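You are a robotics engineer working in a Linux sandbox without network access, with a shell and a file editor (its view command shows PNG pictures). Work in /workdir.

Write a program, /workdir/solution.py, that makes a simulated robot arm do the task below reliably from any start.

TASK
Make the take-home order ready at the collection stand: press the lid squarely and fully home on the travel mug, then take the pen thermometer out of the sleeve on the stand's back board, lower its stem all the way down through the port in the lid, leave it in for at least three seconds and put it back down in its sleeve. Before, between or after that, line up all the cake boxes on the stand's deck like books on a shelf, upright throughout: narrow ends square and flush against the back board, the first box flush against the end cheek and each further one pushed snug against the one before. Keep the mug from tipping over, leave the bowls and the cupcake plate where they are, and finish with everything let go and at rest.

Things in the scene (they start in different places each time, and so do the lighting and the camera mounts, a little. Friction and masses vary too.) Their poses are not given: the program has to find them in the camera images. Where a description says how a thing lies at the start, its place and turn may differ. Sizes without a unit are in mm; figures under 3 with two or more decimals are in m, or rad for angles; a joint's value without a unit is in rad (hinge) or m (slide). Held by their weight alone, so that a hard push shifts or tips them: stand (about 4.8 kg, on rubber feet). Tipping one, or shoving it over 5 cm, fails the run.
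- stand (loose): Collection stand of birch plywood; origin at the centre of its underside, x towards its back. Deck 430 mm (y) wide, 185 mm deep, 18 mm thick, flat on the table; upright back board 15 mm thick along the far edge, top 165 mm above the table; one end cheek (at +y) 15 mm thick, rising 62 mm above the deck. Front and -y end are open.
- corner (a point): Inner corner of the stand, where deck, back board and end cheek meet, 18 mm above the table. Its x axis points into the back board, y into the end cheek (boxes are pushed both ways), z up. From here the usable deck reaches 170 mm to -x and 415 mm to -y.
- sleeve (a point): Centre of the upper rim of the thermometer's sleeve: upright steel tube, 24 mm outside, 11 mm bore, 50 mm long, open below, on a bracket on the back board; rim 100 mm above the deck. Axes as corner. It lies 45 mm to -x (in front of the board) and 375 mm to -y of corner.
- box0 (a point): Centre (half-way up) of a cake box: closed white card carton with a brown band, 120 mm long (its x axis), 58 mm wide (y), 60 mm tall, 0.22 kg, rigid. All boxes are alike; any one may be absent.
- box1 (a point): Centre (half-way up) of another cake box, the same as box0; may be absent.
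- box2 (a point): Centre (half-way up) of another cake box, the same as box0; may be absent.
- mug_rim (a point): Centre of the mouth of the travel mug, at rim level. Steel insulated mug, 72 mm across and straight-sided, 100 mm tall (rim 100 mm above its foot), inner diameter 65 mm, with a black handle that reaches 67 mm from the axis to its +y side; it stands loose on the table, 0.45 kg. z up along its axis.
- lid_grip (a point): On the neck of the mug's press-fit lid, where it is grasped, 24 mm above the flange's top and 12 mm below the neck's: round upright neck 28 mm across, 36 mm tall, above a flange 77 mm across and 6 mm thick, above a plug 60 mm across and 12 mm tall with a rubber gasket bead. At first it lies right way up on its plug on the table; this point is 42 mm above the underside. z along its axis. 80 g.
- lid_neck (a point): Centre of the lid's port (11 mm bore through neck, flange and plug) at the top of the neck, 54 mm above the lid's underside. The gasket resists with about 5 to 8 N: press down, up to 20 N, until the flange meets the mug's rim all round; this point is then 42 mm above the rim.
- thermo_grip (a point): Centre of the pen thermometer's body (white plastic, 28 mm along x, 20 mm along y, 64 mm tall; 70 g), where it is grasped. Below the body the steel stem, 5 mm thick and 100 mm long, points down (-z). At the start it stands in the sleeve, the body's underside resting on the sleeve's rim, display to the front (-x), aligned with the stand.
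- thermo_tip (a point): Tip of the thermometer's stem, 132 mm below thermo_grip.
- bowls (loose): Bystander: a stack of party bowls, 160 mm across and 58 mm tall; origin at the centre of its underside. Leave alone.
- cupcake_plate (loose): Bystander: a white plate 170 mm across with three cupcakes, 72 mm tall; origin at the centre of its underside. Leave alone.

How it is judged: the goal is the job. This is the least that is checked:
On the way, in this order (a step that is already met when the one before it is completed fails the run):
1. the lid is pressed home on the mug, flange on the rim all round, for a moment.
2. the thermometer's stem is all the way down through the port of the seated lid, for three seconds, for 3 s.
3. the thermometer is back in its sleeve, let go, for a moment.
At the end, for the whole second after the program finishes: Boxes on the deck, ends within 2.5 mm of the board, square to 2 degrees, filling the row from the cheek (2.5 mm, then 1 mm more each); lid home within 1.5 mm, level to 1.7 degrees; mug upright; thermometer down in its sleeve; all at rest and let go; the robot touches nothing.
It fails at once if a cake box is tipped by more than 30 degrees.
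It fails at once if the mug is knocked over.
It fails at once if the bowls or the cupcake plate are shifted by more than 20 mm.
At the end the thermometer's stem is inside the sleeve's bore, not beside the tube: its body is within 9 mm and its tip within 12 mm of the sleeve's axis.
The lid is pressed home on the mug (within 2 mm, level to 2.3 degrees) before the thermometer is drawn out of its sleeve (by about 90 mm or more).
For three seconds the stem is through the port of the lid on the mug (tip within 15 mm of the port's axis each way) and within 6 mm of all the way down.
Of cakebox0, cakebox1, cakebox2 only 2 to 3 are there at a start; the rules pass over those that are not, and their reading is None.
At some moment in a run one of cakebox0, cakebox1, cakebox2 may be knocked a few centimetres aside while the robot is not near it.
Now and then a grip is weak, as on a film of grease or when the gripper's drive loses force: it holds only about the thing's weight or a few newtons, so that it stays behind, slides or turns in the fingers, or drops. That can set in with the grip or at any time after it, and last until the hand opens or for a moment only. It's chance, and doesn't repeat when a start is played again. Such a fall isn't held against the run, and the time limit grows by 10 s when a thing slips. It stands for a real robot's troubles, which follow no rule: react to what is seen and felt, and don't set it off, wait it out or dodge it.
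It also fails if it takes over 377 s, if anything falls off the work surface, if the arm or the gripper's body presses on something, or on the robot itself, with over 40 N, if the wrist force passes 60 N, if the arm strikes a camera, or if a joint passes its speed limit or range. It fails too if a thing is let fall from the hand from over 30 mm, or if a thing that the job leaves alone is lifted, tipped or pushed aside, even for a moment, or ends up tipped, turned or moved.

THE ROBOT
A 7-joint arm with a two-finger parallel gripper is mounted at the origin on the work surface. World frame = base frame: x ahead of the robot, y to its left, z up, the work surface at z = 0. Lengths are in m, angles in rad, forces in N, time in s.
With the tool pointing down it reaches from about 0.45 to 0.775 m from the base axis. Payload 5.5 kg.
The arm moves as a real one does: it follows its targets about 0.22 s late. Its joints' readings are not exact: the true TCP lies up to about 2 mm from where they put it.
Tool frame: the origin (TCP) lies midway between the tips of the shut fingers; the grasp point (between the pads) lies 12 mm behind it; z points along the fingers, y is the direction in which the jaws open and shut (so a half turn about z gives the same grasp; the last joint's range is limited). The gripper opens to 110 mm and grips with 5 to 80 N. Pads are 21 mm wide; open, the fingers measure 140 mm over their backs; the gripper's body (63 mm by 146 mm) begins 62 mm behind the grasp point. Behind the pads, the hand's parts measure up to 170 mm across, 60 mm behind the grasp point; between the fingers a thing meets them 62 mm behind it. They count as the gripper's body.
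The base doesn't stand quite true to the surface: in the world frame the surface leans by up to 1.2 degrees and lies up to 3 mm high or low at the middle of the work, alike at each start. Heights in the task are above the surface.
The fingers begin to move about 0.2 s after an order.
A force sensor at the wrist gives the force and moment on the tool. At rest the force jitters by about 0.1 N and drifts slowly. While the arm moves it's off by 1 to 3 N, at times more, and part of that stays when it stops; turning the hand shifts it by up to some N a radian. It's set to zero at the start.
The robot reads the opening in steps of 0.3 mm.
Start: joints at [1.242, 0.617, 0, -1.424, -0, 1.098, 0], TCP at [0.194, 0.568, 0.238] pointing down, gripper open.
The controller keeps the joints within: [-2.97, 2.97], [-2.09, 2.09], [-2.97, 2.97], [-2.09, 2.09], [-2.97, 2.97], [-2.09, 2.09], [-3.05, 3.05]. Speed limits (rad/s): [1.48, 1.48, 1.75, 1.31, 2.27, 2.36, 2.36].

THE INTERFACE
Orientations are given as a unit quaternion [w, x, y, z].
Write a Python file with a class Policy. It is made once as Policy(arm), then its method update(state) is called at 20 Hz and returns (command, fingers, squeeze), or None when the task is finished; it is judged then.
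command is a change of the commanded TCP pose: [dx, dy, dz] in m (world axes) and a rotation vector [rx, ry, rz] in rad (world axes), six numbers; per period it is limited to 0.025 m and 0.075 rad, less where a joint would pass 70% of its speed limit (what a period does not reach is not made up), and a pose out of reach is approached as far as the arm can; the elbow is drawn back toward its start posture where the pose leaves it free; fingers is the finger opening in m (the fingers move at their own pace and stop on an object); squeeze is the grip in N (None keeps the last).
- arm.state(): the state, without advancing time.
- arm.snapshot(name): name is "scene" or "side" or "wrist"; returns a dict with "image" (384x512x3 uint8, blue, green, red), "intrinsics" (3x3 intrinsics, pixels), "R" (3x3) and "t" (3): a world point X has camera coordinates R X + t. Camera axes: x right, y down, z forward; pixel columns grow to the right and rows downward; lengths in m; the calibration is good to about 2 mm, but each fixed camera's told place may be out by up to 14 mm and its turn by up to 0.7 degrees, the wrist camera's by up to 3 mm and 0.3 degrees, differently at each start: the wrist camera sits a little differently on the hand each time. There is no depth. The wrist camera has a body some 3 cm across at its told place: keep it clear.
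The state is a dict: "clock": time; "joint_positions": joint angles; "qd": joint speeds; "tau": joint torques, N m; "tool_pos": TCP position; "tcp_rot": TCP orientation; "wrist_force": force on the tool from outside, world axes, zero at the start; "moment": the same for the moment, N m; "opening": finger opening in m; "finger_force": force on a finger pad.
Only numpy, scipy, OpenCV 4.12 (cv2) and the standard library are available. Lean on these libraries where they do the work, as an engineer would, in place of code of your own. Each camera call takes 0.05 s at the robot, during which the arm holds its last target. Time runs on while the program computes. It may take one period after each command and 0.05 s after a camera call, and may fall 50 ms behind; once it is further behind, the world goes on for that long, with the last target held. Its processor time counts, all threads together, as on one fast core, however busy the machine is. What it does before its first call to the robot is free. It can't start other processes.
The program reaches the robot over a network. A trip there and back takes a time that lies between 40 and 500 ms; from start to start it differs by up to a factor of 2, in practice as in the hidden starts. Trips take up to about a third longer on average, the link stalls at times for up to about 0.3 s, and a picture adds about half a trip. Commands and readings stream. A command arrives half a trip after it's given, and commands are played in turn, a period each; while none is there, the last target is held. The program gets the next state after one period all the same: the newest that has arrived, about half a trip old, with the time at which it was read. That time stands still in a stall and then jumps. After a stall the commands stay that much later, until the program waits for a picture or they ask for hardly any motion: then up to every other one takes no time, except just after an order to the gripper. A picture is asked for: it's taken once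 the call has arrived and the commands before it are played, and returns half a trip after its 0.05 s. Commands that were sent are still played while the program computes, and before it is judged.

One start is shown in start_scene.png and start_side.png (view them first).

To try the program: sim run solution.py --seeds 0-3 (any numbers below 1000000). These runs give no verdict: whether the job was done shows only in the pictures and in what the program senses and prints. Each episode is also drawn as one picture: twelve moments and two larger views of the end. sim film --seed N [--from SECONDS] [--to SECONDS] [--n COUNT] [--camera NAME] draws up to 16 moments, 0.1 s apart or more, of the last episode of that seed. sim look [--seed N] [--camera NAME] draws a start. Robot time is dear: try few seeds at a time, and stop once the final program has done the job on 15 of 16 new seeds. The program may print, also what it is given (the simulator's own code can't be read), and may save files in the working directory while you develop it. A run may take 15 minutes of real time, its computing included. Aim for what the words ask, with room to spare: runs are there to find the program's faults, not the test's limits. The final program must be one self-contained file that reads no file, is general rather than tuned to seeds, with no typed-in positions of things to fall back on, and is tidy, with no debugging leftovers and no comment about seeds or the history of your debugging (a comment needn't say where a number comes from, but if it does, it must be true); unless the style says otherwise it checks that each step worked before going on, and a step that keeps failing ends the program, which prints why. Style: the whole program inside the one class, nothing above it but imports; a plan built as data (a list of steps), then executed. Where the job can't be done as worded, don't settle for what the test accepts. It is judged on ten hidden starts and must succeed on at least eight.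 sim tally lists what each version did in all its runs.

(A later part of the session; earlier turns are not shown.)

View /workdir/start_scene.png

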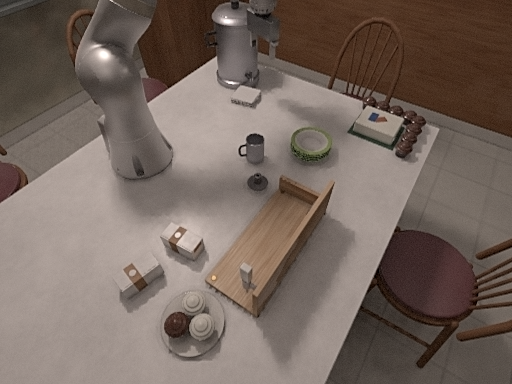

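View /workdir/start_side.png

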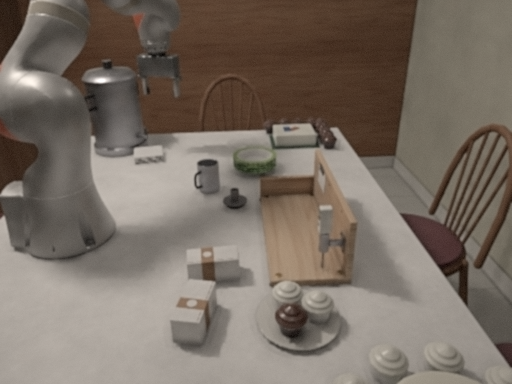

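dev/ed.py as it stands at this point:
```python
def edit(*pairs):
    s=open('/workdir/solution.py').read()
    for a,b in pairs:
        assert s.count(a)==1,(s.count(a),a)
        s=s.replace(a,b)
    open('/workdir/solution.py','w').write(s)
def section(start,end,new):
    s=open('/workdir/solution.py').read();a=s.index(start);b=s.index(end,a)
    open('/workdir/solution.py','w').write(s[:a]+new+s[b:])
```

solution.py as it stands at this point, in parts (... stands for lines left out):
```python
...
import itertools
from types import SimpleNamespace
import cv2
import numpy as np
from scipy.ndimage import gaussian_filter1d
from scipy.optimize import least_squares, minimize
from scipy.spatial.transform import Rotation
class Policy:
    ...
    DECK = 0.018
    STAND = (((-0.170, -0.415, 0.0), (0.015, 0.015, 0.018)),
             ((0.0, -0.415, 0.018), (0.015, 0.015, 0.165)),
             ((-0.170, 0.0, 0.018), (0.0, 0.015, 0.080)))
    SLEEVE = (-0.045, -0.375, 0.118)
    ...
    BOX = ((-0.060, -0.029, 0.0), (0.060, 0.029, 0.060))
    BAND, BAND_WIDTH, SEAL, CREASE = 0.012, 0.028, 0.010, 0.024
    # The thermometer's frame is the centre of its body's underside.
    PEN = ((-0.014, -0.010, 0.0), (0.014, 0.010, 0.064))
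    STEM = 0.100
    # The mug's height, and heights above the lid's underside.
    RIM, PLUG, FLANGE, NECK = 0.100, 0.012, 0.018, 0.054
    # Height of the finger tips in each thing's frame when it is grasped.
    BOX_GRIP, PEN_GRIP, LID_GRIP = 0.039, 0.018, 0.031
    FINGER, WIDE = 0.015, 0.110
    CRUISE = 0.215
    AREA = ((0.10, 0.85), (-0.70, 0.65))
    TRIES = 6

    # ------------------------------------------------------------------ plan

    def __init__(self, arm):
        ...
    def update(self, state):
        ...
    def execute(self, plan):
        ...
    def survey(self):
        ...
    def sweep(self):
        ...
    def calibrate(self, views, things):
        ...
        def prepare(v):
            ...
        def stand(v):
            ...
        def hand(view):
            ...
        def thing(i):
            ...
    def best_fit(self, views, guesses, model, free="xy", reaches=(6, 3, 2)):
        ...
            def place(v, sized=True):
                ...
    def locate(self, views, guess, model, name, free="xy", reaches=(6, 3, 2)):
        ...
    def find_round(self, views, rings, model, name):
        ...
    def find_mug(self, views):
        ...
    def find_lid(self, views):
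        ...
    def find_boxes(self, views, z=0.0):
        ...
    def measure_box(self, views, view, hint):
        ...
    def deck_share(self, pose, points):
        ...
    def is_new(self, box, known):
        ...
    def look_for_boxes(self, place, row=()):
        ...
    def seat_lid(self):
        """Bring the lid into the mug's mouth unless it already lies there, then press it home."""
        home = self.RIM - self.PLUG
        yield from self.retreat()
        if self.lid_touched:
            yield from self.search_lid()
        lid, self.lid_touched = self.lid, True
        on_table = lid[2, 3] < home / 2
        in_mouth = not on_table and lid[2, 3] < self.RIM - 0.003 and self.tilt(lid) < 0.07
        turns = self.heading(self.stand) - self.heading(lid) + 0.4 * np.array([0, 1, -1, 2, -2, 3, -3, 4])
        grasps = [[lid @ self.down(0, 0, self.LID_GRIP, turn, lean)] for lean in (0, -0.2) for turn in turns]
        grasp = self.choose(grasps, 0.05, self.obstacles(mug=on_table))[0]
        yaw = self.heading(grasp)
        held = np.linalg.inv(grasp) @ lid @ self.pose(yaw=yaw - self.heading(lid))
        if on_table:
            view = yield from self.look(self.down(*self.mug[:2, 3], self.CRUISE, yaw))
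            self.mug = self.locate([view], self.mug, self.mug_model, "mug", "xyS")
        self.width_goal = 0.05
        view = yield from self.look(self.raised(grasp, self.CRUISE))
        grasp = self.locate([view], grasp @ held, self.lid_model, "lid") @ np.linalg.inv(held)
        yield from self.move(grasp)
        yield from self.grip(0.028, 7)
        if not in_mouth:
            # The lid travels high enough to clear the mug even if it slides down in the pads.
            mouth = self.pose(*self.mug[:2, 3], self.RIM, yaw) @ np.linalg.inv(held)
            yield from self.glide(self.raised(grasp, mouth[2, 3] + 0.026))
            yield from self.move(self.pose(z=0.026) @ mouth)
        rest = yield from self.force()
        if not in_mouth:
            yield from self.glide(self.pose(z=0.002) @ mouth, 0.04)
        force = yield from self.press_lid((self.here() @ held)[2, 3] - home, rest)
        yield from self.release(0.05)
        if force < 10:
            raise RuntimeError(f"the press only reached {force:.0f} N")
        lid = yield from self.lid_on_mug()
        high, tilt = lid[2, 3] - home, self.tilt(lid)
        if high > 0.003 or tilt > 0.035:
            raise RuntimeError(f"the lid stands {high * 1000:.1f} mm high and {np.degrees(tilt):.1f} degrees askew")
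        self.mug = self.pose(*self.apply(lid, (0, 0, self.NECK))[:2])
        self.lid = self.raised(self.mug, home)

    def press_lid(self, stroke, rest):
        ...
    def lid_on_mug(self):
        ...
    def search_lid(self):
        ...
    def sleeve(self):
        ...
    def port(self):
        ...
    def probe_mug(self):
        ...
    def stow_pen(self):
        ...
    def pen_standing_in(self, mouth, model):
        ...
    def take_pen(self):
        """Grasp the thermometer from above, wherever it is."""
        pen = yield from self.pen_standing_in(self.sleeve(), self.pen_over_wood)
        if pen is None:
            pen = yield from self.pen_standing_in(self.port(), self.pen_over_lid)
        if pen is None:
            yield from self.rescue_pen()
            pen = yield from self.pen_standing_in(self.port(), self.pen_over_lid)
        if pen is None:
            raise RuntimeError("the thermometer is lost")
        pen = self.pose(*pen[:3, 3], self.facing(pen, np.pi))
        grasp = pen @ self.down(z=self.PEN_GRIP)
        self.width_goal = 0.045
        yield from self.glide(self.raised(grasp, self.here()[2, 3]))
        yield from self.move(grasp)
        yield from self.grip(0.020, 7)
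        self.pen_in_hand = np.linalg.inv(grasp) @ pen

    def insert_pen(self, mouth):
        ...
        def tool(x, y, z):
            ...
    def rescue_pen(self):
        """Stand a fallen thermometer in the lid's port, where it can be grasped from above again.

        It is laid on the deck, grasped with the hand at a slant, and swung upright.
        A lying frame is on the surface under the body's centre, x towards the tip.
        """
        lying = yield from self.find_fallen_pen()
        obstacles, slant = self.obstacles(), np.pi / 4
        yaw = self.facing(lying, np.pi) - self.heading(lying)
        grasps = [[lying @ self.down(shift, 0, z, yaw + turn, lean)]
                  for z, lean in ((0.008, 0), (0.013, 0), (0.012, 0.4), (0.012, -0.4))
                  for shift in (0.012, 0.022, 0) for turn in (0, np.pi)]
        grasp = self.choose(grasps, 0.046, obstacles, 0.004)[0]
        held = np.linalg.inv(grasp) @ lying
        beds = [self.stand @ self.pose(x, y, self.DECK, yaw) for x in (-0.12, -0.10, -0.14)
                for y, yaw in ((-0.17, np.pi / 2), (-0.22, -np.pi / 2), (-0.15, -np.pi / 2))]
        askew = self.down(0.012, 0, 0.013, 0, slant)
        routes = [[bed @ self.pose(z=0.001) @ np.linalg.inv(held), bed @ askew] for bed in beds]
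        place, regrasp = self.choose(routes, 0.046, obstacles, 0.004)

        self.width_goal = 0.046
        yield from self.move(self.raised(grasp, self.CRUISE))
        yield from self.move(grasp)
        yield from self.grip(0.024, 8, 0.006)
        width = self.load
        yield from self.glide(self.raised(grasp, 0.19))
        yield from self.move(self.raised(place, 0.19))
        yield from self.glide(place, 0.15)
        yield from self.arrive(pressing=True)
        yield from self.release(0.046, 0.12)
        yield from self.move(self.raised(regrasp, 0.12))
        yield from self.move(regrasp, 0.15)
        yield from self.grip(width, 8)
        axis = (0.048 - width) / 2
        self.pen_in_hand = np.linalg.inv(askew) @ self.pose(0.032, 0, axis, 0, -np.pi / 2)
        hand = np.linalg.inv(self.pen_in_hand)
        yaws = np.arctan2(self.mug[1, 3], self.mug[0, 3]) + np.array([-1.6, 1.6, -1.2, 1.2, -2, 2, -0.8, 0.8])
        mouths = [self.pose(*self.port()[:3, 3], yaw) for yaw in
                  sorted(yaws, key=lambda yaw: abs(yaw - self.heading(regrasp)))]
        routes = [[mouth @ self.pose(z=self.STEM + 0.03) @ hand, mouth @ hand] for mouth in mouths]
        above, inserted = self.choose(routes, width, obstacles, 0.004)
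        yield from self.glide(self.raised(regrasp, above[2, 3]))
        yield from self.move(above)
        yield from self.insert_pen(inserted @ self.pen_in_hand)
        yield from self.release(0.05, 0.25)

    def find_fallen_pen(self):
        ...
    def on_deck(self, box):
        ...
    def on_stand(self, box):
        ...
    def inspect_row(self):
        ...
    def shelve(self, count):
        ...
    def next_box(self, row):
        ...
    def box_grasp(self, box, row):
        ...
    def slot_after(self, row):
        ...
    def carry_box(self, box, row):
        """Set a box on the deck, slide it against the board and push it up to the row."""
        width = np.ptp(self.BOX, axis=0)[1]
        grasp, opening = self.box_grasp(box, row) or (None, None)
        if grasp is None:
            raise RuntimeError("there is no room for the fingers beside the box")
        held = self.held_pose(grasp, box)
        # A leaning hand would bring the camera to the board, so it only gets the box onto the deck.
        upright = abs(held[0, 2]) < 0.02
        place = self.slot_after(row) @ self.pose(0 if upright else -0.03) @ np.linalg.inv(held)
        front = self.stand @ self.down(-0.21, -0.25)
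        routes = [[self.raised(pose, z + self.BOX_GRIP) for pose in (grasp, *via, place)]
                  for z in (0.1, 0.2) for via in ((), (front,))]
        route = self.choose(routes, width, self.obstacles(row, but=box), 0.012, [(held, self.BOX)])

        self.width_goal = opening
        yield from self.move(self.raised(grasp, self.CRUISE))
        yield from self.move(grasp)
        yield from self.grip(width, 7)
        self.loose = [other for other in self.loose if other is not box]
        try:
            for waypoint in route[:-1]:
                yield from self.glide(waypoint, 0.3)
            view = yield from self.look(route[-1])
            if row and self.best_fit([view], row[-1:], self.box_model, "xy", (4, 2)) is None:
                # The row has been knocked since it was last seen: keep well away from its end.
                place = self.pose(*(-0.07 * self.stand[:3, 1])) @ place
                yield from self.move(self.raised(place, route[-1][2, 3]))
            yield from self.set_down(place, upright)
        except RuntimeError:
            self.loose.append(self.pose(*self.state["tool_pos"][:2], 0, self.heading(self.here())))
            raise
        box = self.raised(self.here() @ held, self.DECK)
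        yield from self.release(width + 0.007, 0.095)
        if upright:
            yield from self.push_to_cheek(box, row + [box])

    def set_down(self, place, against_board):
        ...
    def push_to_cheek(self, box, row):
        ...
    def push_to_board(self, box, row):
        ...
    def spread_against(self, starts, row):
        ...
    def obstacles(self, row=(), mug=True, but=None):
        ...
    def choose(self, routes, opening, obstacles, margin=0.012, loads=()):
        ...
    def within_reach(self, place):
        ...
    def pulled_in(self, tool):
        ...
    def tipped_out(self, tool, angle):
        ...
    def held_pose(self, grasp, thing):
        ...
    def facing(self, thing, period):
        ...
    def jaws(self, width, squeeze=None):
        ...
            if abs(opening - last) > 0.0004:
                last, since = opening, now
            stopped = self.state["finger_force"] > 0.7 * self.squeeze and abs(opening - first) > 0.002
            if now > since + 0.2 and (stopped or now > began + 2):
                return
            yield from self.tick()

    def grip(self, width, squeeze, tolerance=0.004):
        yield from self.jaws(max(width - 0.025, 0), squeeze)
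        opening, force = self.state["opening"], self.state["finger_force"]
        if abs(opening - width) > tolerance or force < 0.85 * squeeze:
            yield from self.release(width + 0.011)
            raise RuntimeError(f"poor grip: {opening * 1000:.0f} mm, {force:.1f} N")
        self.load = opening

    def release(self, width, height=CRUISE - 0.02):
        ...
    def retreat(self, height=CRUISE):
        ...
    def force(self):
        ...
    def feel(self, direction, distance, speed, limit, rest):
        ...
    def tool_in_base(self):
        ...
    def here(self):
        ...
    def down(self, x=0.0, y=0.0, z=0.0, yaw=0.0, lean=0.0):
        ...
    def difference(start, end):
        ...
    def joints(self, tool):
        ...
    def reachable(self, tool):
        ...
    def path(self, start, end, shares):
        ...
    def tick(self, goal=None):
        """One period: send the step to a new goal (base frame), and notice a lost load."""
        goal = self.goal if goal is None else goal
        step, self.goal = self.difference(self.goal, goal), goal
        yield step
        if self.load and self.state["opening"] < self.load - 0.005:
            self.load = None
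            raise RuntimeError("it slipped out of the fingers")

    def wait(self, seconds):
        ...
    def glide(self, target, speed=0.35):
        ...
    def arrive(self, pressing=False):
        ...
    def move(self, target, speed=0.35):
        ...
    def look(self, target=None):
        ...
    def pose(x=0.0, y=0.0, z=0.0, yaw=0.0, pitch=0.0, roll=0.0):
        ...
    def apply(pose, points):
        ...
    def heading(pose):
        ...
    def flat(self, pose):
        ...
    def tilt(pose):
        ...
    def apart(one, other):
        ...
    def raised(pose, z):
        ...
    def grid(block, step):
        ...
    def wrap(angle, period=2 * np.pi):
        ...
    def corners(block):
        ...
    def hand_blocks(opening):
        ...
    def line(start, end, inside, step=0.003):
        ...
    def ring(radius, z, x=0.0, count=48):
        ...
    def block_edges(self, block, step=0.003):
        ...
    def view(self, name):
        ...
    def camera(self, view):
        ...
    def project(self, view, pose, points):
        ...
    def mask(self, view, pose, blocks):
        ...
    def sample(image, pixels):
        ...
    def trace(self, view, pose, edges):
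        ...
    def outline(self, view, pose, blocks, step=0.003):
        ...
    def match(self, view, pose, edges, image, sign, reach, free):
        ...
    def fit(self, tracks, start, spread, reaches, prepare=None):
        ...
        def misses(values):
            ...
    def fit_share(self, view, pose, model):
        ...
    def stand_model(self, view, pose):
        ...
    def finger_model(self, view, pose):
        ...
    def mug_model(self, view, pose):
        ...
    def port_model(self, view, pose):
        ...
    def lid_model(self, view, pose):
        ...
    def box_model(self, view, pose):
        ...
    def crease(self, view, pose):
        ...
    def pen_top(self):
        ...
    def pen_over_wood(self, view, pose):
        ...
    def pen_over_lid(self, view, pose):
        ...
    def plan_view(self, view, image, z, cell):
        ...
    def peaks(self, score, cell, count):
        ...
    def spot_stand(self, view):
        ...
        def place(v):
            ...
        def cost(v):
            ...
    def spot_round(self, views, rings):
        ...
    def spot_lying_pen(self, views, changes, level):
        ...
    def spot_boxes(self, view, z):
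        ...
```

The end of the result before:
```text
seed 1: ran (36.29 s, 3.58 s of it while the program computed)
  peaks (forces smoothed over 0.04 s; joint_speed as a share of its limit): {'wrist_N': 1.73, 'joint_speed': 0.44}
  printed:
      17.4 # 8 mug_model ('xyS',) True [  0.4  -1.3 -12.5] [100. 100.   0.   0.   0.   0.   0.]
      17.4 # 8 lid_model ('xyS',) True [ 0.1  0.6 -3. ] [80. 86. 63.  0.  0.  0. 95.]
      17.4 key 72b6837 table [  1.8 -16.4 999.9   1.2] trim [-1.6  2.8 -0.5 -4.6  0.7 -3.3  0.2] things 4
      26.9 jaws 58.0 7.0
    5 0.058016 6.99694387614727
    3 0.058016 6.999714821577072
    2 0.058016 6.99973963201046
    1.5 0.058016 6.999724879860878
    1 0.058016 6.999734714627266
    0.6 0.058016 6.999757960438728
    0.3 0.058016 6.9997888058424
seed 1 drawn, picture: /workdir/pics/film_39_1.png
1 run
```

```bash
cd /workdir/dev; python3 - <<'E'
from ed import *
edit(('''    def grip(self, width, squeeze, tolerance=0.004):
        yield from self.jaws(max(width - 0.025, 0), squeeze)
''','''    def grip(self, width, tolerance=0.004):
        """Close lightly on a thing of this width."""
        yield from self.jaws(width - 0.012, self.LIGHT)
'''),
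("force < 0.85 * squeeze","force < 0.85 * self.LIGHT"),
('''        self.load = opening
''','''        # Should the thing drop, the fingers stay apart and cannot come down on top of it.
        self.load = min(opening, width)
        self.width = self.width_goal = self.load - 0.001
'''),
('''self.state["opening"] < self.load - 0.005:''','''self.state["opening"] < self.load - 0.0005 and self.state["finger_force"] < 0.05:'''),
("self.grip(0.028, 7)","self.grip(0.0265)"),("self.grip(0.020, 7)","self.grip(0.020)"),("self.grip(width, 7)","self.grip(width)"),
('''        yield from self.grip(0.024, 8, 0.006)
        width = self.load
''','''        yield from self.grip(0.024, 0.006)
        width = 0.028 if self.state["opening"] > 0.024 else 0.020
'''),("self.grip(width, 8)","self.grip(width)"),
("    FINGER, WIDE = 0.015, 0.110\n","    FINGER, WIDE, LIGHT = 0.015, 0.110, 7.0\n"))
E
cat -n ../solution.py | sed -n 1,620p
```

```text
     1	"""Lid on the mug, thermometer through it and back, cake boxes in a row on the stand."""
     2	import itertools
     3	from types import SimpleNamespace
     4	
     5	import cv2
     6	import numpy as np
     7	from scipy.ndimage import gaussian_filter1d
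     8	from scipy.optimize import least_squares, minimize
     9	from scipy.spatial.transform import Rotation
    10	
    11	
    12	class Policy:
    13	    """Poses are 4x4 matrices in the table frame (z = 0 on the surface); a block is (low, high).
    14	
    15	    The arm is stiff and its readings come late, so contact forces are bounded by the gripper:
    16	    a lightly held thing slides in the pads, and boxes are pushed by spreading the fingers.
    17	    """
    18	
    19	    # The stand's frame lies on the table below its inner corner.
    20	    DECK = 0.018
    21	    STAND = (((-0.170, -0.415, 0.0), (0.015, 0.015, 0.018)),
    22	             ((0.0, -0.415, 0.018), (0.015, 0.015, 0.165)),
    23	             ((-0.170, 0.0, 0.018), (0.0, 0.015, 0.080)))
    24	    SLEEVE = (-0.045, -0.375, 0.118)
    25	    # A box's frame is the centre of its underside; its band lies towards +x, its crease at +y.
    26	    BOX = ((-0.060, -0.029, 0.0), (0.060, 0.029, 0.060))
    27	    BAND, BAND_WIDTH, SEAL, CREASE = 0.012, 0.028, 0.010, 0.024
    28	    # The thermometer's frame is the centre of its body's underside.
    29	    PEN = ((-0.014, -0.010, 0.0), (0.014, 0.010, 0.064))
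    30	    STEM = 0.100
    31	    # The mug's height, and heights above the lid's underside.
    32	    RIM, PLUG, FLANGE, NECK = 0.100, 0.012, 0.018, 0.054
    33	    # Height of the finger tips in each thing's frame when it is grasped.
    34	    BOX_GRIP, PEN_GRIP, LID_GRIP = 0.039, 0.018, 0.031
    35	    FINGER, WIDE, LIGHT = 0.015, 0.110, 7.0
    36	    CRUISE = 0.215
    37	    AREA = ((0.10, 0.85), (-0.70, 0.65))
    38	    TRIES = 6
    39	
    40	    # ------------------------------------------------------------------ plan
    41	
    42	    def __init__(self, arm):
    43	        self.arm, self.state = arm, arm.state()
    44	        self.goal = self.tool_in_base()
    45	        self.width, self.width_goal, self.squeeze = self.WIDE, self.WIDE, 10.0
    46	        self.load = None  # opening at which something is held
    47	        self.table = np.eye(4)
    48	        self.mount = None
    49	        self.trim = {"scene": np.zeros(7), "wrist": np.zeros(7)}
    50	        self.stand = self.mug = self.lid = self.pen_in_hand = None
    51	        self.lid_touched = False
    52	        self.survey_views, self.loose, self.row, self.box_count = [], [], [], 0
    53	        plan = [("survey the table", self.survey, ()),
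    54	                ("press the lid home", self.seat_lid, ()),
    55	                ("put the thermometer through the lid", self.probe_mug, ()),
    56	                ("put the thermometer back", self.stow_pen, ()),
    57	                ("line up the first box", self.shelve, (1,)),
    58	                ("line up the second box", self.shelve, (2,)),
    59	                ("line up the third box, if any", self.shelve, (3,))]
    60	        self.run = self.execute(plan)
    61	
    62	    def update(self, state):
    63	        self.state = state
    64	        command = next(self.run, None)
    65	        if command is None:
    66	            return None
    67	        self.width += np.clip(self.width_goal - self.width, -0.006, 0.006)
    68	        return command, self.width, self.squeeze
    69	
    70	    def execute(self, plan):
    71	        for name, action, arguments in plan:
    72	            for attempt in range(1, self.TRIES + 1):
    73	                try:
    74	                    yield from action(*arguments)
    75	                    break
    76	                except RuntimeError as trouble:
    77	                    print(f"{self.state['clock']:.0f} s: try {attempt} to {name} failed: {trouble}")
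    78	                    if self.load and action not in (self.probe_mug, self.stow_pen):
    79	                        print("Giving up: the hand is not free to start again.")
    80	                        return
    81	            else:
    82	                print(f"Giving up: could not {name}.")
    83	                return
    84	        yield from self.wait(0.5)
    85	        print(f"{self.state['clock']:.0f} s: the order is ready.")
    86	
    87	    # ------------------------------------------------------------------ survey
    88	
    89	    def survey(self):
    90	        self.view("wrist")
    91	        scene = self.view("scene")
    92	        stand = self.spot_stand(scene)
    93	        views = yield from self.sweep()
    94	        for place in ((-0.09, -0.33, 0.27, -1.3), (-0.13, -0.2, 0.31, 0, 0.2), (-0.09, -0.07, 0.25, 1.4)):
    95	            views.append((yield from self.look(stand @ self.down(*place))))
    96	        self.stand, self.survey_views = stand, views
    97	        self.calibrate(views, [])
    98	        self.mug = self.find_mug(views)
    99	        self.lid = self.find_lid(views)
   100	        self.loose = self.find_boxes(views[1:5])
   101	        things = [(self.mug, self.mug_model), (self.lid, self.lid_model)]
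   102	        self.calibrate(views, things + [(box, self.box_model) for box in self.loose])
   103	        for hint in self.spot_boxes(scene, 0):
   104	            if self.is_new(hint, self.loose) and self.within_reach(hint):
   105	                yield from self.look_for_boxes(hint)
   106	        self.box_count = len(self.loose)
   107	        if not 2 <= self.box_count <= 3:
   108	            raise RuntimeError(f"{self.box_count} boxes seen")
   109	
   110	    def sweep(self):
   111	        """Wrist pictures along an arc over the work area."""
   112	        yield from self.retreat()
   113	        yield from self.jaws(self.WIDE)
   114	        views = []
   115	        for bearing in (0.68, 0.2, -0.3, -0.75):
   116	            above = self.pose(yaw=bearing) @ self.down(0.47, 0, 0.31)
   117	            views.append((yield from self.look(above)))
   118	        return views
   119	
   120	    def calibrate(self, views, things):
   121	        """Fit the table's lean, the stand's pose and the wrist camera's mount to the wrist views."""
   122	        def prepare(v):
   123	            self.table = self.pose(0, 0, v[3], 0, v[4], v[5])
   124	            self.trim["wrist"] = v[6:13]
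   125	
   126	        def stand(v):
   127	            return self.pose(v[0], v[1], 0, v[2])
   128	
   129	        def hand(view):
   130	            return lambda v: np.linalg.inv(self.table) @ view.tool
   131	
   132	        def thing(i):
   133	            return lambda v: self.pose(v[i], v[i + 1], 0, v[i + 2])
   134	
   135	        start = np.r_[self.flat(self.stand), np.zeros(10), np.ravel([self.flat(p) for p, _ in things])]
   136	        spread = np.array([0.05, 0.05, 0.1, 0.015, 0.02, 0.02] + [0.002] * 3 + [0.005] * 4
   137	                          + [0.01, 0.01, 0.1] * len(things))
   138	        tracks = [(view, stand, self.stand_model) for view in views]
   139	        if not things:
   140	            prepare(start)
   141	            start[:3], _ = self.fit(tracks, start[:3], spread[:3], (25, 12))
   142	        tracks += [(view, hand(view), self.finger_model) for view in views[::2]]
   143	        tracks += [(view, thing(13 + 3 * i), model) for i, (pose, model) in enumerate(things)
   144	                   for view in views if self.fit_share(view, pose, model) > 0.6]
   145	        values, agree = self.fit(tracks, start, spread, (12, 6, 3, 2), prepare)
   146	        prepare(values)
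   147	        self.stand = stand(values)
   148	        if np.sort(agree[:len(views)])[-3] < 0.6:
   149	            raise RuntimeError("the stand's outline does not fit the pictures")
   150	
   151	    def best_fit(self, views, guesses, model, free="xy", reaches=(6, 3, 2)):
   152	        """The best pose near the guesses, or None.
   153	
   154	        Of x, y, z, Yaw, Pitch and Roll those listed are free. Size, if listed, absorbs the
   155	        way bright edges bleed outwards.
   156	        """
   157	        axes = ["xyzYPRS".index(letter) for letter in free]
   158	        spread = np.array([0.01] * 3 + [0.1] * 3 + [0.01])[axes]
   159	        best, most = None, 0.5
   160	        for guess in guesses:
   161	            def place(v, sized=True):
   162	                *shift, size = v @ np.eye(7)[axes]
   163	                return guess @ self.pose(*shift) @ np.diag([1 + size * sized, 1 + size * sized, 1, 1])
   164	
   165	            values, agree = self.fit([(view, place, model) for view in views], 0 * spread, spread, reaches)
   166	            if max(agree) > most:
   167	                best, most = place(values, False), max(agree)
   168	            if most > 0.75:
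   169	                break
   170	        return best
   171	
   172	    def locate(self, views, guess, model, name, free="xy", reaches=(6, 3, 2)):
   173	        pose = self.best_fit(views, [guess], model, free, reaches)
   174	        if pose is None:
   175	            raise RuntimeError(f"the {name} is not seen where it should be")
   176	        return pose
   177	
   178	    def find_round(self, views, rings, model, name):
   179	        score, x, y, _ = self.spot_round(views, rings)
   180	        if score < 0.4:
   181	            raise RuntimeError(f"no {name} in sight")
   182	        return self.locate(views, self.pose(x, y), model, name, "xyS")
   183	
   184	    def find_mug(self, views):
   185	        return self.find_round(views, [(0.0325, self.RIM)], self.mug_model, "mug")
   186	
   187	    def find_lid(self, views):
   188	        return self.find_round(views, [(0.0385, self.FLANGE), (0.0055, self.NECK)], self.lid_model, "upright lid")
   189	
   190	    def find_boxes(self, views, z=0.0):
   191	        boxes = []
   192	        for view in views:
   193	            for hint in self.spot_boxes(view, z):
   194	                try:
   195	                    box = self.measure_box(views, view, hint)
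   196	                except RuntimeError:
   197	                    continue
   198	                if self.is_new(box, boxes):
   199	                    boxes.append(box)
   200	        return boxes
   201	
   202	    def measure_box(self, views, view, hint):
   203	        """A box's pose from a hint at its seal, resting on the table, the deck or the deck's edge."""
   204	        box = self.locate([view], hint @ self.pose(-self.BAND), self.box_model, "box", "xyY")
   205	        turned = box @ self.pose(self.BAND, yaw=np.pi) @ self.pose(-self.BAND)
   206	        box = max((box, turned), key=lambda pose: sum(self.crease(v, pose) for v in views))
   207	        share = self.deck_share(box, self.grid(self.BOX, 0.01))
   208	        box[2, 3] = self.DECK * (1 if share > 0.5 else 0.6 if share > 0.05 else 0)
   209	        return self.locate(views, box, self.box_model, "box", "xyY", (10, 4, 2))
   210	
   211	    def deck_share(self, pose, points):
   212	        """The share of a thing's points that lie over the deck."""
   213	        foot = self.apply(np.linalg.inv(self.stand) @ pose, points)[:, :2]
   214	        low, high = np.array(self.STAND[0])[:, :2]
   215	        return np.mean(np.all((foot > low + 0.004) & (foot < high), axis=1))
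   216	
   217	    def is_new(self, box, known):
   218	        return all(self.apart(box, other) > 0.05 for other in known)
   219	
   220	    def look_for_boxes(self, place, row=()):
   221	        """Look at a place and bring the list of loose boxes up to date; returns the nearest one."""
   222	        yield from self.retreat()
   223	        self.width_goal = self.WIDE
   224	        above = self.down(*place[:2, 3], self.CRUISE, self.facing(place, np.pi))
   225	        view = yield from self.look(self.pulled_in(above))
   226	        seen = [box for box in self.find_boxes([view]) if self.is_new(box, row)]
   227	        self.loose = seen + [box for box in self.loose if box is not place and self.is_new(box, seen)]
   228	        nearest = min(seen, key=lambda box: self.apart(box, place), default=None)
   229	        return nearest if seen and self.apart(nearest, place) < 0.06 else None
   230	
   231	    # ------------------------------------------------------------------ lid
   232	
   233	    def seat_lid(self):
   234	        """Bring the lid into the mug's mouth unless it already lies there, then press it home."""
   235	        home = self.RIM - self.PLUG
   236	        yield from self.retreat()
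   237	        if self.lid_touched:
   238	            yield from self.search_lid()
   239	        lid, self.lid_touched = self.lid, True
   240	        on_table = lid[2, 3] < home / 2
   241	        in_mouth = not on_table and lid[2, 3] < self.RIM - 0.003 and self.tilt(lid) < 0.07
   242	        turns = self.heading(self.stand) - self.heading(lid) + 0.4 * np.array([0, 1, -1, 2, -2, 3, -3, 4])
   243	        grasps = [[lid @ self.down(0, 0, self.LID_GRIP, turn, lean)] for lean in (0, -0.2) for turn in turns]
   244	        grasp = self.choose(grasps, 0.05, self.obstacles(mug=on_table))[0]
   245	        yaw = self.heading(grasp)
   246	        held = np.linalg.inv(grasp) @ lid @ self.pose(yaw=yaw - self.heading(lid))
   247	        if on_table:
   248	            view = yield from self.look(self.down(*self.mug[:2, 3], self.CRUISE, yaw))
   249	            self.mug = self.locate([view], self.mug, self.mug_model, "mug", "xyS")
   250	        self.width_goal = 0.05
   251	        view = yield from self.look(self.raised(grasp, self.CRUISE))
   252	        grasp = self.locate([view], grasp @ held, self.lid_model, "lid") @ np.linalg.inv(held)
   253	        yield from self.move(grasp)
   254	        yield from self.grip(0.0265)
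   255	        if not in_mouth:
   256	            # The lid travels high enough to clear the mug even if it slides down in the pads.
   257	            mouth = self.pose(*self.mug[:2, 3], self.RIM, yaw) @ np.linalg.inv(held)
   258	            yield from self.glide(self.raised(grasp, mouth[2, 3] + 0.026))
   259	            yield from self.move(self.pose(z=0.026) @ mouth)
   260	        rest = yield from self.force()
   261	        if not in_mouth:
   262	            yield from self.glide(self.pose(z=0.002) @ mouth, 0.04)
   263	        force = yield from self.press_lid((self.here() @ held)[2, 3] - home, rest)
   264	        yield from self.release(0.05)
   265	        if force < 10:
   266	            raise RuntimeError(f"the press only reached {force:.0f} N")
   267	        lid = yield from self.lid_on_mug()
   268	        high, tilt = lid[2, 3] - home, self.tilt(lid)
   269	        if high > 0.003 or tilt > 0.035:
   270	            raise RuntimeError(f"the lid stands {high * 1000:.1f} mm high and {np.degrees(tilt):.1f} degrees askew")
   271	        self.mug = self.pose(*self.apply(lid, (0, 0, self.NECK))[:2])
   272	        self.lid = self.raised(self.mug, home)
< truncated lines 273-375 >
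...elf.here(), level), 0.25)
   376	        yield from self.glide(self.raised(tool(0, 0, 0), level))
   377	        yield from self.arrive()
   378	        rest = yield from self.force()
   379	        for x, y in ((0, 0), (1, 0), (-1, 0), (2, 0), (-2, 0), (0, 1), (0, -1)):
   380	            x, y = 0.004 * x, 0.004 * y
   381	            yield from self.glide(tool(x, y, self.STEM + 0.004))
   382	            if (yield from self.feel(downward, 0.011, 0.007, 4, rest)) < 4:
   383	                break
   384	            # The tip stands on the mouth's rim, and the body has slid up in the pads.
   385	            rise = mouth[2, 3] + self.STEM - (self.here() @ self.pen_in_hand)[2, 3]
   386	            self.pen_in_hand = self.pen_in_hand @ self.pose(z=rise)
   387	            yield from self.glide(tool(x, y, self.STEM + 0.004))
   388	        else:
   389	            raise RuntimeError("the stem does not find the hole")
   390	        stroke = (tool(0, 0, 0.006) - self.here())[:3, 3]
   391	        depth = np.linalg.norm(stroke)
   392	        if (yield from self.feel(stroke / depth, depth, 0.035, 6, rest)) > 6:
   393	            if self.here()[2, 3] > tool(0, 0, 0.012)[2, 3]:
   394	                raise RuntimeError("the stem is stopped on its way down")
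   395	        if (yield from self.feel(downward, 0.016, 0.004, 2, rest)) < 1.2:
   396	            raise RuntimeError("the thermometer does not come to rest")
   397	        rise = mouth[2, 3] - (self.here() @ self.pen_in_hand)[2, 3]
   398	        self.pen_in_hand = self.pen_in_hand @ self.pose(z=rise)
   399	
   400	    def rescue_pen(self):
   401	        """Stand a fallen thermometer in the lid's port, where it can be grasped from above again.
   402	
   403	        It is laid on the deck, grasped with the hand at a slant, and swung upright.
   404	        A lying frame is on the surface under the body's centre, x towards the tip.
   405	        """
   406	        lying = yield from self.find_fallen_pen()
   407	        obstacles, slant = self.obstacles(), np.pi / 4
   408	        yaw = self.facing(lying, np.pi) - self.heading(lying)
   409	        grasps = [[lying @ self.down(shift, 0, z, yaw + turn, lean)]
   410	                  for z, lean in ((0.008, 0), (0.013, 0), (0.012, 0.4), (0.012, -0.4))
   411	                  for shift in (0.012, 0.022, 0) for turn in (0, np.pi)]
   412	        grasp = self.choose(grasps, 0.046, obstacles, 0.004)[0]
   413	        held = np.linalg.inv(grasp) @ lying
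   414	        beds = [self.stand @ self.pose(x, y, self.DECK, yaw) for x in (-0.12, -0.10, -0.14)
   415	                for y, yaw in ((-0.17, np.pi / 2), (-0.22, -np.pi / 2), (-0.15, -np.pi / 2))]
   416	        askew = self.down(0.012, 0, 0.013, 0, slant)
   417	        routes = [[bed @ self.pose(z=0.001) @ np.linalg.inv(held), bed @ askew] for bed in beds]
   418	        place, regrasp = self.choose(routes, 0.046, obstacles, 0.004)
   419	
   420	        self.width_goal = 0.046
   421	        yield from self.move(self.raised(grasp, self.CRUISE))
   422	        yield from self.move(grasp)
   423	        yield from self.grip(0.024, 0.006)
   424	        width = 0.028 if self.state["opening"] > 0.024 else 0.020
   425	        yield from self.glide(self.raised(grasp, 0.19))
   426	        yield from self.move(self.raised(place, 0.19))
   427	        yield from self.glide(place, 0.15)
   428	        yield from self.arrive(pressing=True)
   429	        yield from self.release(0.046, 0.12)
   430	        yield from self.move(self.raised(regrasp, 0.12))
   431	        yield from self.move(regrasp, 0.15)
   432	        yield from self.grip(width)
   433	        axis = (0.048 - width) / 2
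   434	        self.pen_in_hand = np.linalg.inv(askew) @ self.pose(0.032, 0, axis, 0, -np.pi / 2)
   435	        hand = np.linalg.inv(self.pen_in_hand)
   436	        yaws = np.arctan2(self.mug[1, 3], self.mug[0, 3]) + np.array([-1.6, 1.6, -1.2, 1.2, -2, 2, -0.8, 0.8])
   437	        mouths = [self.pose(*self.port()[:3, 3], yaw) for yaw in
   438	                  sorted(yaws, key=lambda yaw: abs(yaw - self.heading(regrasp)))]
   439	        routes = [[mouth @ self.pose(z=self.STEM + 0.03) @ hand, mouth @ hand] for mouth in mouths]
   440	        above, inserted = self.choose(routes, width, obstacles, 0.004)
   441	        yield from self.glide(self.raised(regrasp, above[2, 3]))
   442	        yield from self.move(above)
   443	        yield from self.insert_pen(inserted @ self.pen_in_hand)
   444	        yield from self.release(0.05, 0.25)
   445	
   446	    def find_fallen_pen(self):
   447	        """Take the survey pictures again and look for the thermometer's shape in what has changed."""
   448	        views, changes = [], []
   449	        for before in self.survey_views:
   450	            views.append((yield from self.look(np.linalg.inv(self.table) @ before.tool)))
   451	            changed = abs(cv2.blur(views[-1].grey - before.grey, (3, 3))) > 8
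   452	            changes.append(cv2.dilate(changed.astype(np.float32), np.ones((7, 7))))
   453	        score, lying = self.spot_lying_pen(views, changes, 0)
   454	        if score < 0.4 or self.deck_share(lying, [(0, 0, 0)]):
   455	            score, lying = self.spot_lying_pen(views, changes, self.DECK)
   456	            score *= self.deck_share(lying, [(0, 0, 0)])
   457	        if score < 0.4:
   458	            raise RuntimeError("the thermometer is nowhere to be seen")
   459	        return lying
   460	
   461	    # ------------------------------------------------------------------ boxes
   462	
   463	    def on_deck(self, box):
   464	        return box[2, 3] > self.DECK - 0.001
   465	
   466	    def on_stand(self, box):
   467	        """A box's x, y and skew in the stand's frame, and the corners of its foot."""
   468	        local = np.linalg.inv(self.stand) @ box
   469	        x, y, yaw = self.flat(local)
   470	        return x, y, self.wrap(yaw, np.pi), self.apply(local, self.corners(self.BOX))
   471	
   472	    def inspect_row(self):
   473	        yield from self.retreat()
   474	        self.width_goal = self.WIDE
   475	        view = yield from self.look(self.stand @ self.down(-0.105, -0.11, self.CRUISE + 0.015, 0, 0.1))
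   476	        boxes = filter(self.on_deck, self.find_boxes([view], self.DECK))
   477	        self.row = sorted(boxes, key=lambda box: -self.on_stand(box)[1])
   478	        self.loose = [box for box in self.loose if self.is_new(box, self.row)]
   479	
   480	    def shelve(self, count):
   481	        """Fetch and push boxes until a look at the deck shows a neat row of this many."""
   482	        count = min(count, self.box_count)
   483	        length, width, _ = np.ptp(self.BOX, axis=0)
   484	        if self.row is None:
   485	            yield from self.inspect_row()
   486	        for _ in range(7):
   487	            row, self.row = self.row, None
   488	            rank = np.arange(len(row))
   489	            x, y, skew = np.array([self.on_stand(box)[:3] for box in row]).reshape(-1, 3).T
   490	            back, side, skew = -x - length / 2, -y - (rank + 0.5) * width, np.abs(skew)
   491	            strays = [i for i in rank[(skew > 0.15) | (back > 0.03) | (side > 0.1)]
   492	                      if self.box_grasp(row[i], row[:i] + row[i + 1:])]
   493	            if strays:
   494	                yield from self.carry_box(row.pop(strays[-1]), row)
   495	            elif np.any(back > 0.015):
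   496	                yield from self.push_to_board(row[back.argmax()], row)
   497	            elif np.any(side > 0.0013 + 0.0005 * rank) or np.any(skew > 0.02):
   498	                yield from self.push_to_cheek(row[-1], row)
   499	            elif np.any(back > 0.001):
   500	                yield from self.push_to_board(row[back.argmax()], row)
   501	            elif len(row) < count:
   502	                yield from self.carry_box((yield from self.next_box(row)), row)
   503	            else:
   504	                self.row = row
   505	                return
   506	            yield from self.inspect_row()
   507	        raise RuntimeError("the row does not come right")
   508	
   509	    def next_box(self, row):
   510	        """The nearest loose box that the fingers fit around, freshly measured."""
   511	        for _ in range(4):
   512	            if not self.loose:
   513	                seen = self.find_boxes((yield from self.sweep())) + self.spot_boxes(self.view("scene"), 0)
   514	                for box in seen:
   515	                    if self.within_reach(box) and self.is_new(box, row + self.loose):
   516	                        self.loose.append(box)
   517	            if not self.loose:
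   518	                break
   519	            wanted = min(self.loose, key=lambda box: (not self.box_grasp(box, row), self.apart(box, self.stand)))
   520	            box = yield from self.look_for_boxes(wanted, row)
   521	            if box is not None:
   522	                return box
   523	        raise RuntimeError("a box is missing")
   524	
   525	    def box_grasp(self, box, row):
   526	        """Tool pose and opening for taking a box, or None. A fallen box gets more room if there is any."""
   527	        yaw = self.facing(box, np.pi) - self.heading(box)
   528	        grasps = [[self.tipped_out(box @ self.down(shift, 0, self.BOX_GRIP, yaw + turn), angle)]
   529	                  for angle in (0, 0.07, 0.14, 0.21) for shift in (0, 0.012, -0.012) for turn in (0, np.pi)]
   530	        for spare in (0.03, 0.011) if box[2, 3] > 0 else (0.011,):
   531	            opening = 2 * self.BOX[1][1] + spare
   532	            try:
   533	                return self.choose(grasps, opening, self.obstacles(row, but=box), 0.005)[0], opening
   534	            except RuntimeError:
   535	                continue
   536	        return None
   537	
   538	    def slot_after(self, row):
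   539	        """Where the next box is set down: short of the board, a finger's room from the row's end."""
   540	        end = min([self.on_stand(box)[3][:, 1].min() for box in row], default=0.0)
   541	        return self.stand @ self.pose(self.BOX[0][0] - 0.025, end + self.BOX[0][1] - 0.022, self.DECK)
   542	
   543	    def carry_box(self, box, row):
   544	        """Set a box on the deck, slide it against the board and push it up to the row."""
   545	        width = np.ptp(self.BOX, axis=0)[1]
   546	        grasp, opening = self.box_grasp(box, row) or (None, None)
   547	        if grasp is None:
   548	            raise RuntimeError("there is no room for the fingers beside the box")
   549	        held = self.held_pose(grasp, box)
   550	        # A leaning hand would bring the camera to the board, so it only gets the box onto the deck.
   551	        upright = abs(held[0, 2]) < 0.02
   552	        place = self.slot_after(row) @ self.pose(0 if upright else -0.03) @ np.linalg.inv(held)
   553	        front = self.stand @ self.down(-0.21, -0.25)
   554	        routes = [[self.raised(pose, z + self.BOX_GRIP) for pose in (grasp, *via, place)]
   555	                  for z in (0.1, 0.2) for via in ((), (front,))]
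   556	        route = self.choose(routes, width, self.obstacles(row, but=box), 0.012, [(held, self.BOX)])
   557	
   558	        self.width_goal = opening
   559	        yield from self.move(self.raised(grasp, self.CRUISE))
   560	        yield from self.move(grasp)
   561	        yield from self.grip(width)
   562	        self.loose = [other for other in self.loose if other is not box]
   563	        try:
   564	            for waypoint in route[:-1]:
   565	                yield from self.glide(waypoint, 0.3)
   566	            view = yield from self.look(route[-1])
   567	            if row and self.best_fit([view], row[-1:], self.box_model, "xy", (4, 2)) is None:
   568	                # The row has been knocked since it was last seen: keep well away from its end.
   569	                place = self.pose(*(-0.07 * self.stand[:3, 1])) @ place
   570	                yield from self.move(self.raised(place, route[-1][2, 3]))
   571	            yield from self.set_down(place, upright)
   572	        except RuntimeError:
   573	            self.loose.append(self.pose(*self.state["tool_pos"][:2], 0, self.heading(self.here())))
   574	            raise
   575	        box = self.raised(self.here() @ held, self.DECK)
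   576	        yield from self.release(width + 0.007, 0.095)
   577	        if upright:
   578	            yield from self.push_to_cheek(box, row + [box])
   579	
   580	    def set_down(self, place, against_board):
   581	        rest = yield from self.force()
   582	        yield from self.glide(self.pose(z=0.005) @ place, 0.12)
   583	        yield from self.feel((0, 0, -1), 0.009, 0.005, 3, rest)
   584	        yield from self.glide(self.pose(z=0.0015) @ self.here())
   585	        if against_board:
   586	            inward = self.stand[:3, 0]
   587	            yield from self.glide(self.pose(*(0.02 * inward)) @ self.here())
   588	            yield from self.feel(inward, 0.009, 0.007, 8, rest)
   589	
   590	    def push_to_cheek(self, box, row):
   591	        x, _, _, foot = self.on_stand(box)
   592	        start = self.down(x + 0.006, foot[:, 1].min() - self.FINGER - 0.006, self.DECK + 0.014, 0, 0.3)
   593	        yield from self.spread_against([self.stand @ start], row)
   594	
   595	    def push_to_board(self, box, row):
   596	        _, y, _, foot = self.on_stand(box)
   597	        front = foot[:, 0].min() - self.FINGER - 0.006
   598	        starts = [self.down(front, y, self.DECK + 0.014, yaw) for yaw in (-np.pi / 2, np.pi / 2)]
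   599	        yield from self.spread_against([self.stand @ start for start in starts], row)
   600	
   601	    def spread_against(self, starts, row):
   602	        """Lower the shut fingers beside a box and open them, so that one finger's back pushes it."""
   603	        start = self.choose([[start] for start in starts], 0, self.obstacles(row), 0.003)[0]
   604	        self.width_goal = 0
   605	        yield from self.glide(self.raised(start, self.here()[2, 3]))
   606	        yield from self.move(self.raised(start, 0.095))
   607	        yield from self.jaws(0)
   608	        yield from self.move(start)
   609	        yield from self.jaws(self.WIDE, 6)
   610	        yield from self.wait(0.2)
   611	        self.width = self.state["opening"]
   612	        yield from self.jaws(max(self.width - 0.012, 0))
   613	        yield from self.glide(self.raised(start, 0.11))
   614	
   615	    # ------------------------------------------------------------------ keeping clear
   616	
   617	    def obstacles(self, row=(), mug=True, but=None):
   618	        """Known things as (pose, block, radius by which the block is widened)."""
   619	        found = [(self.stand, block, 0) for block in self.STAND]
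   620	        found += [(box, self.BOX, 0) for box in (*self.loose, *row) if box is not but]
```

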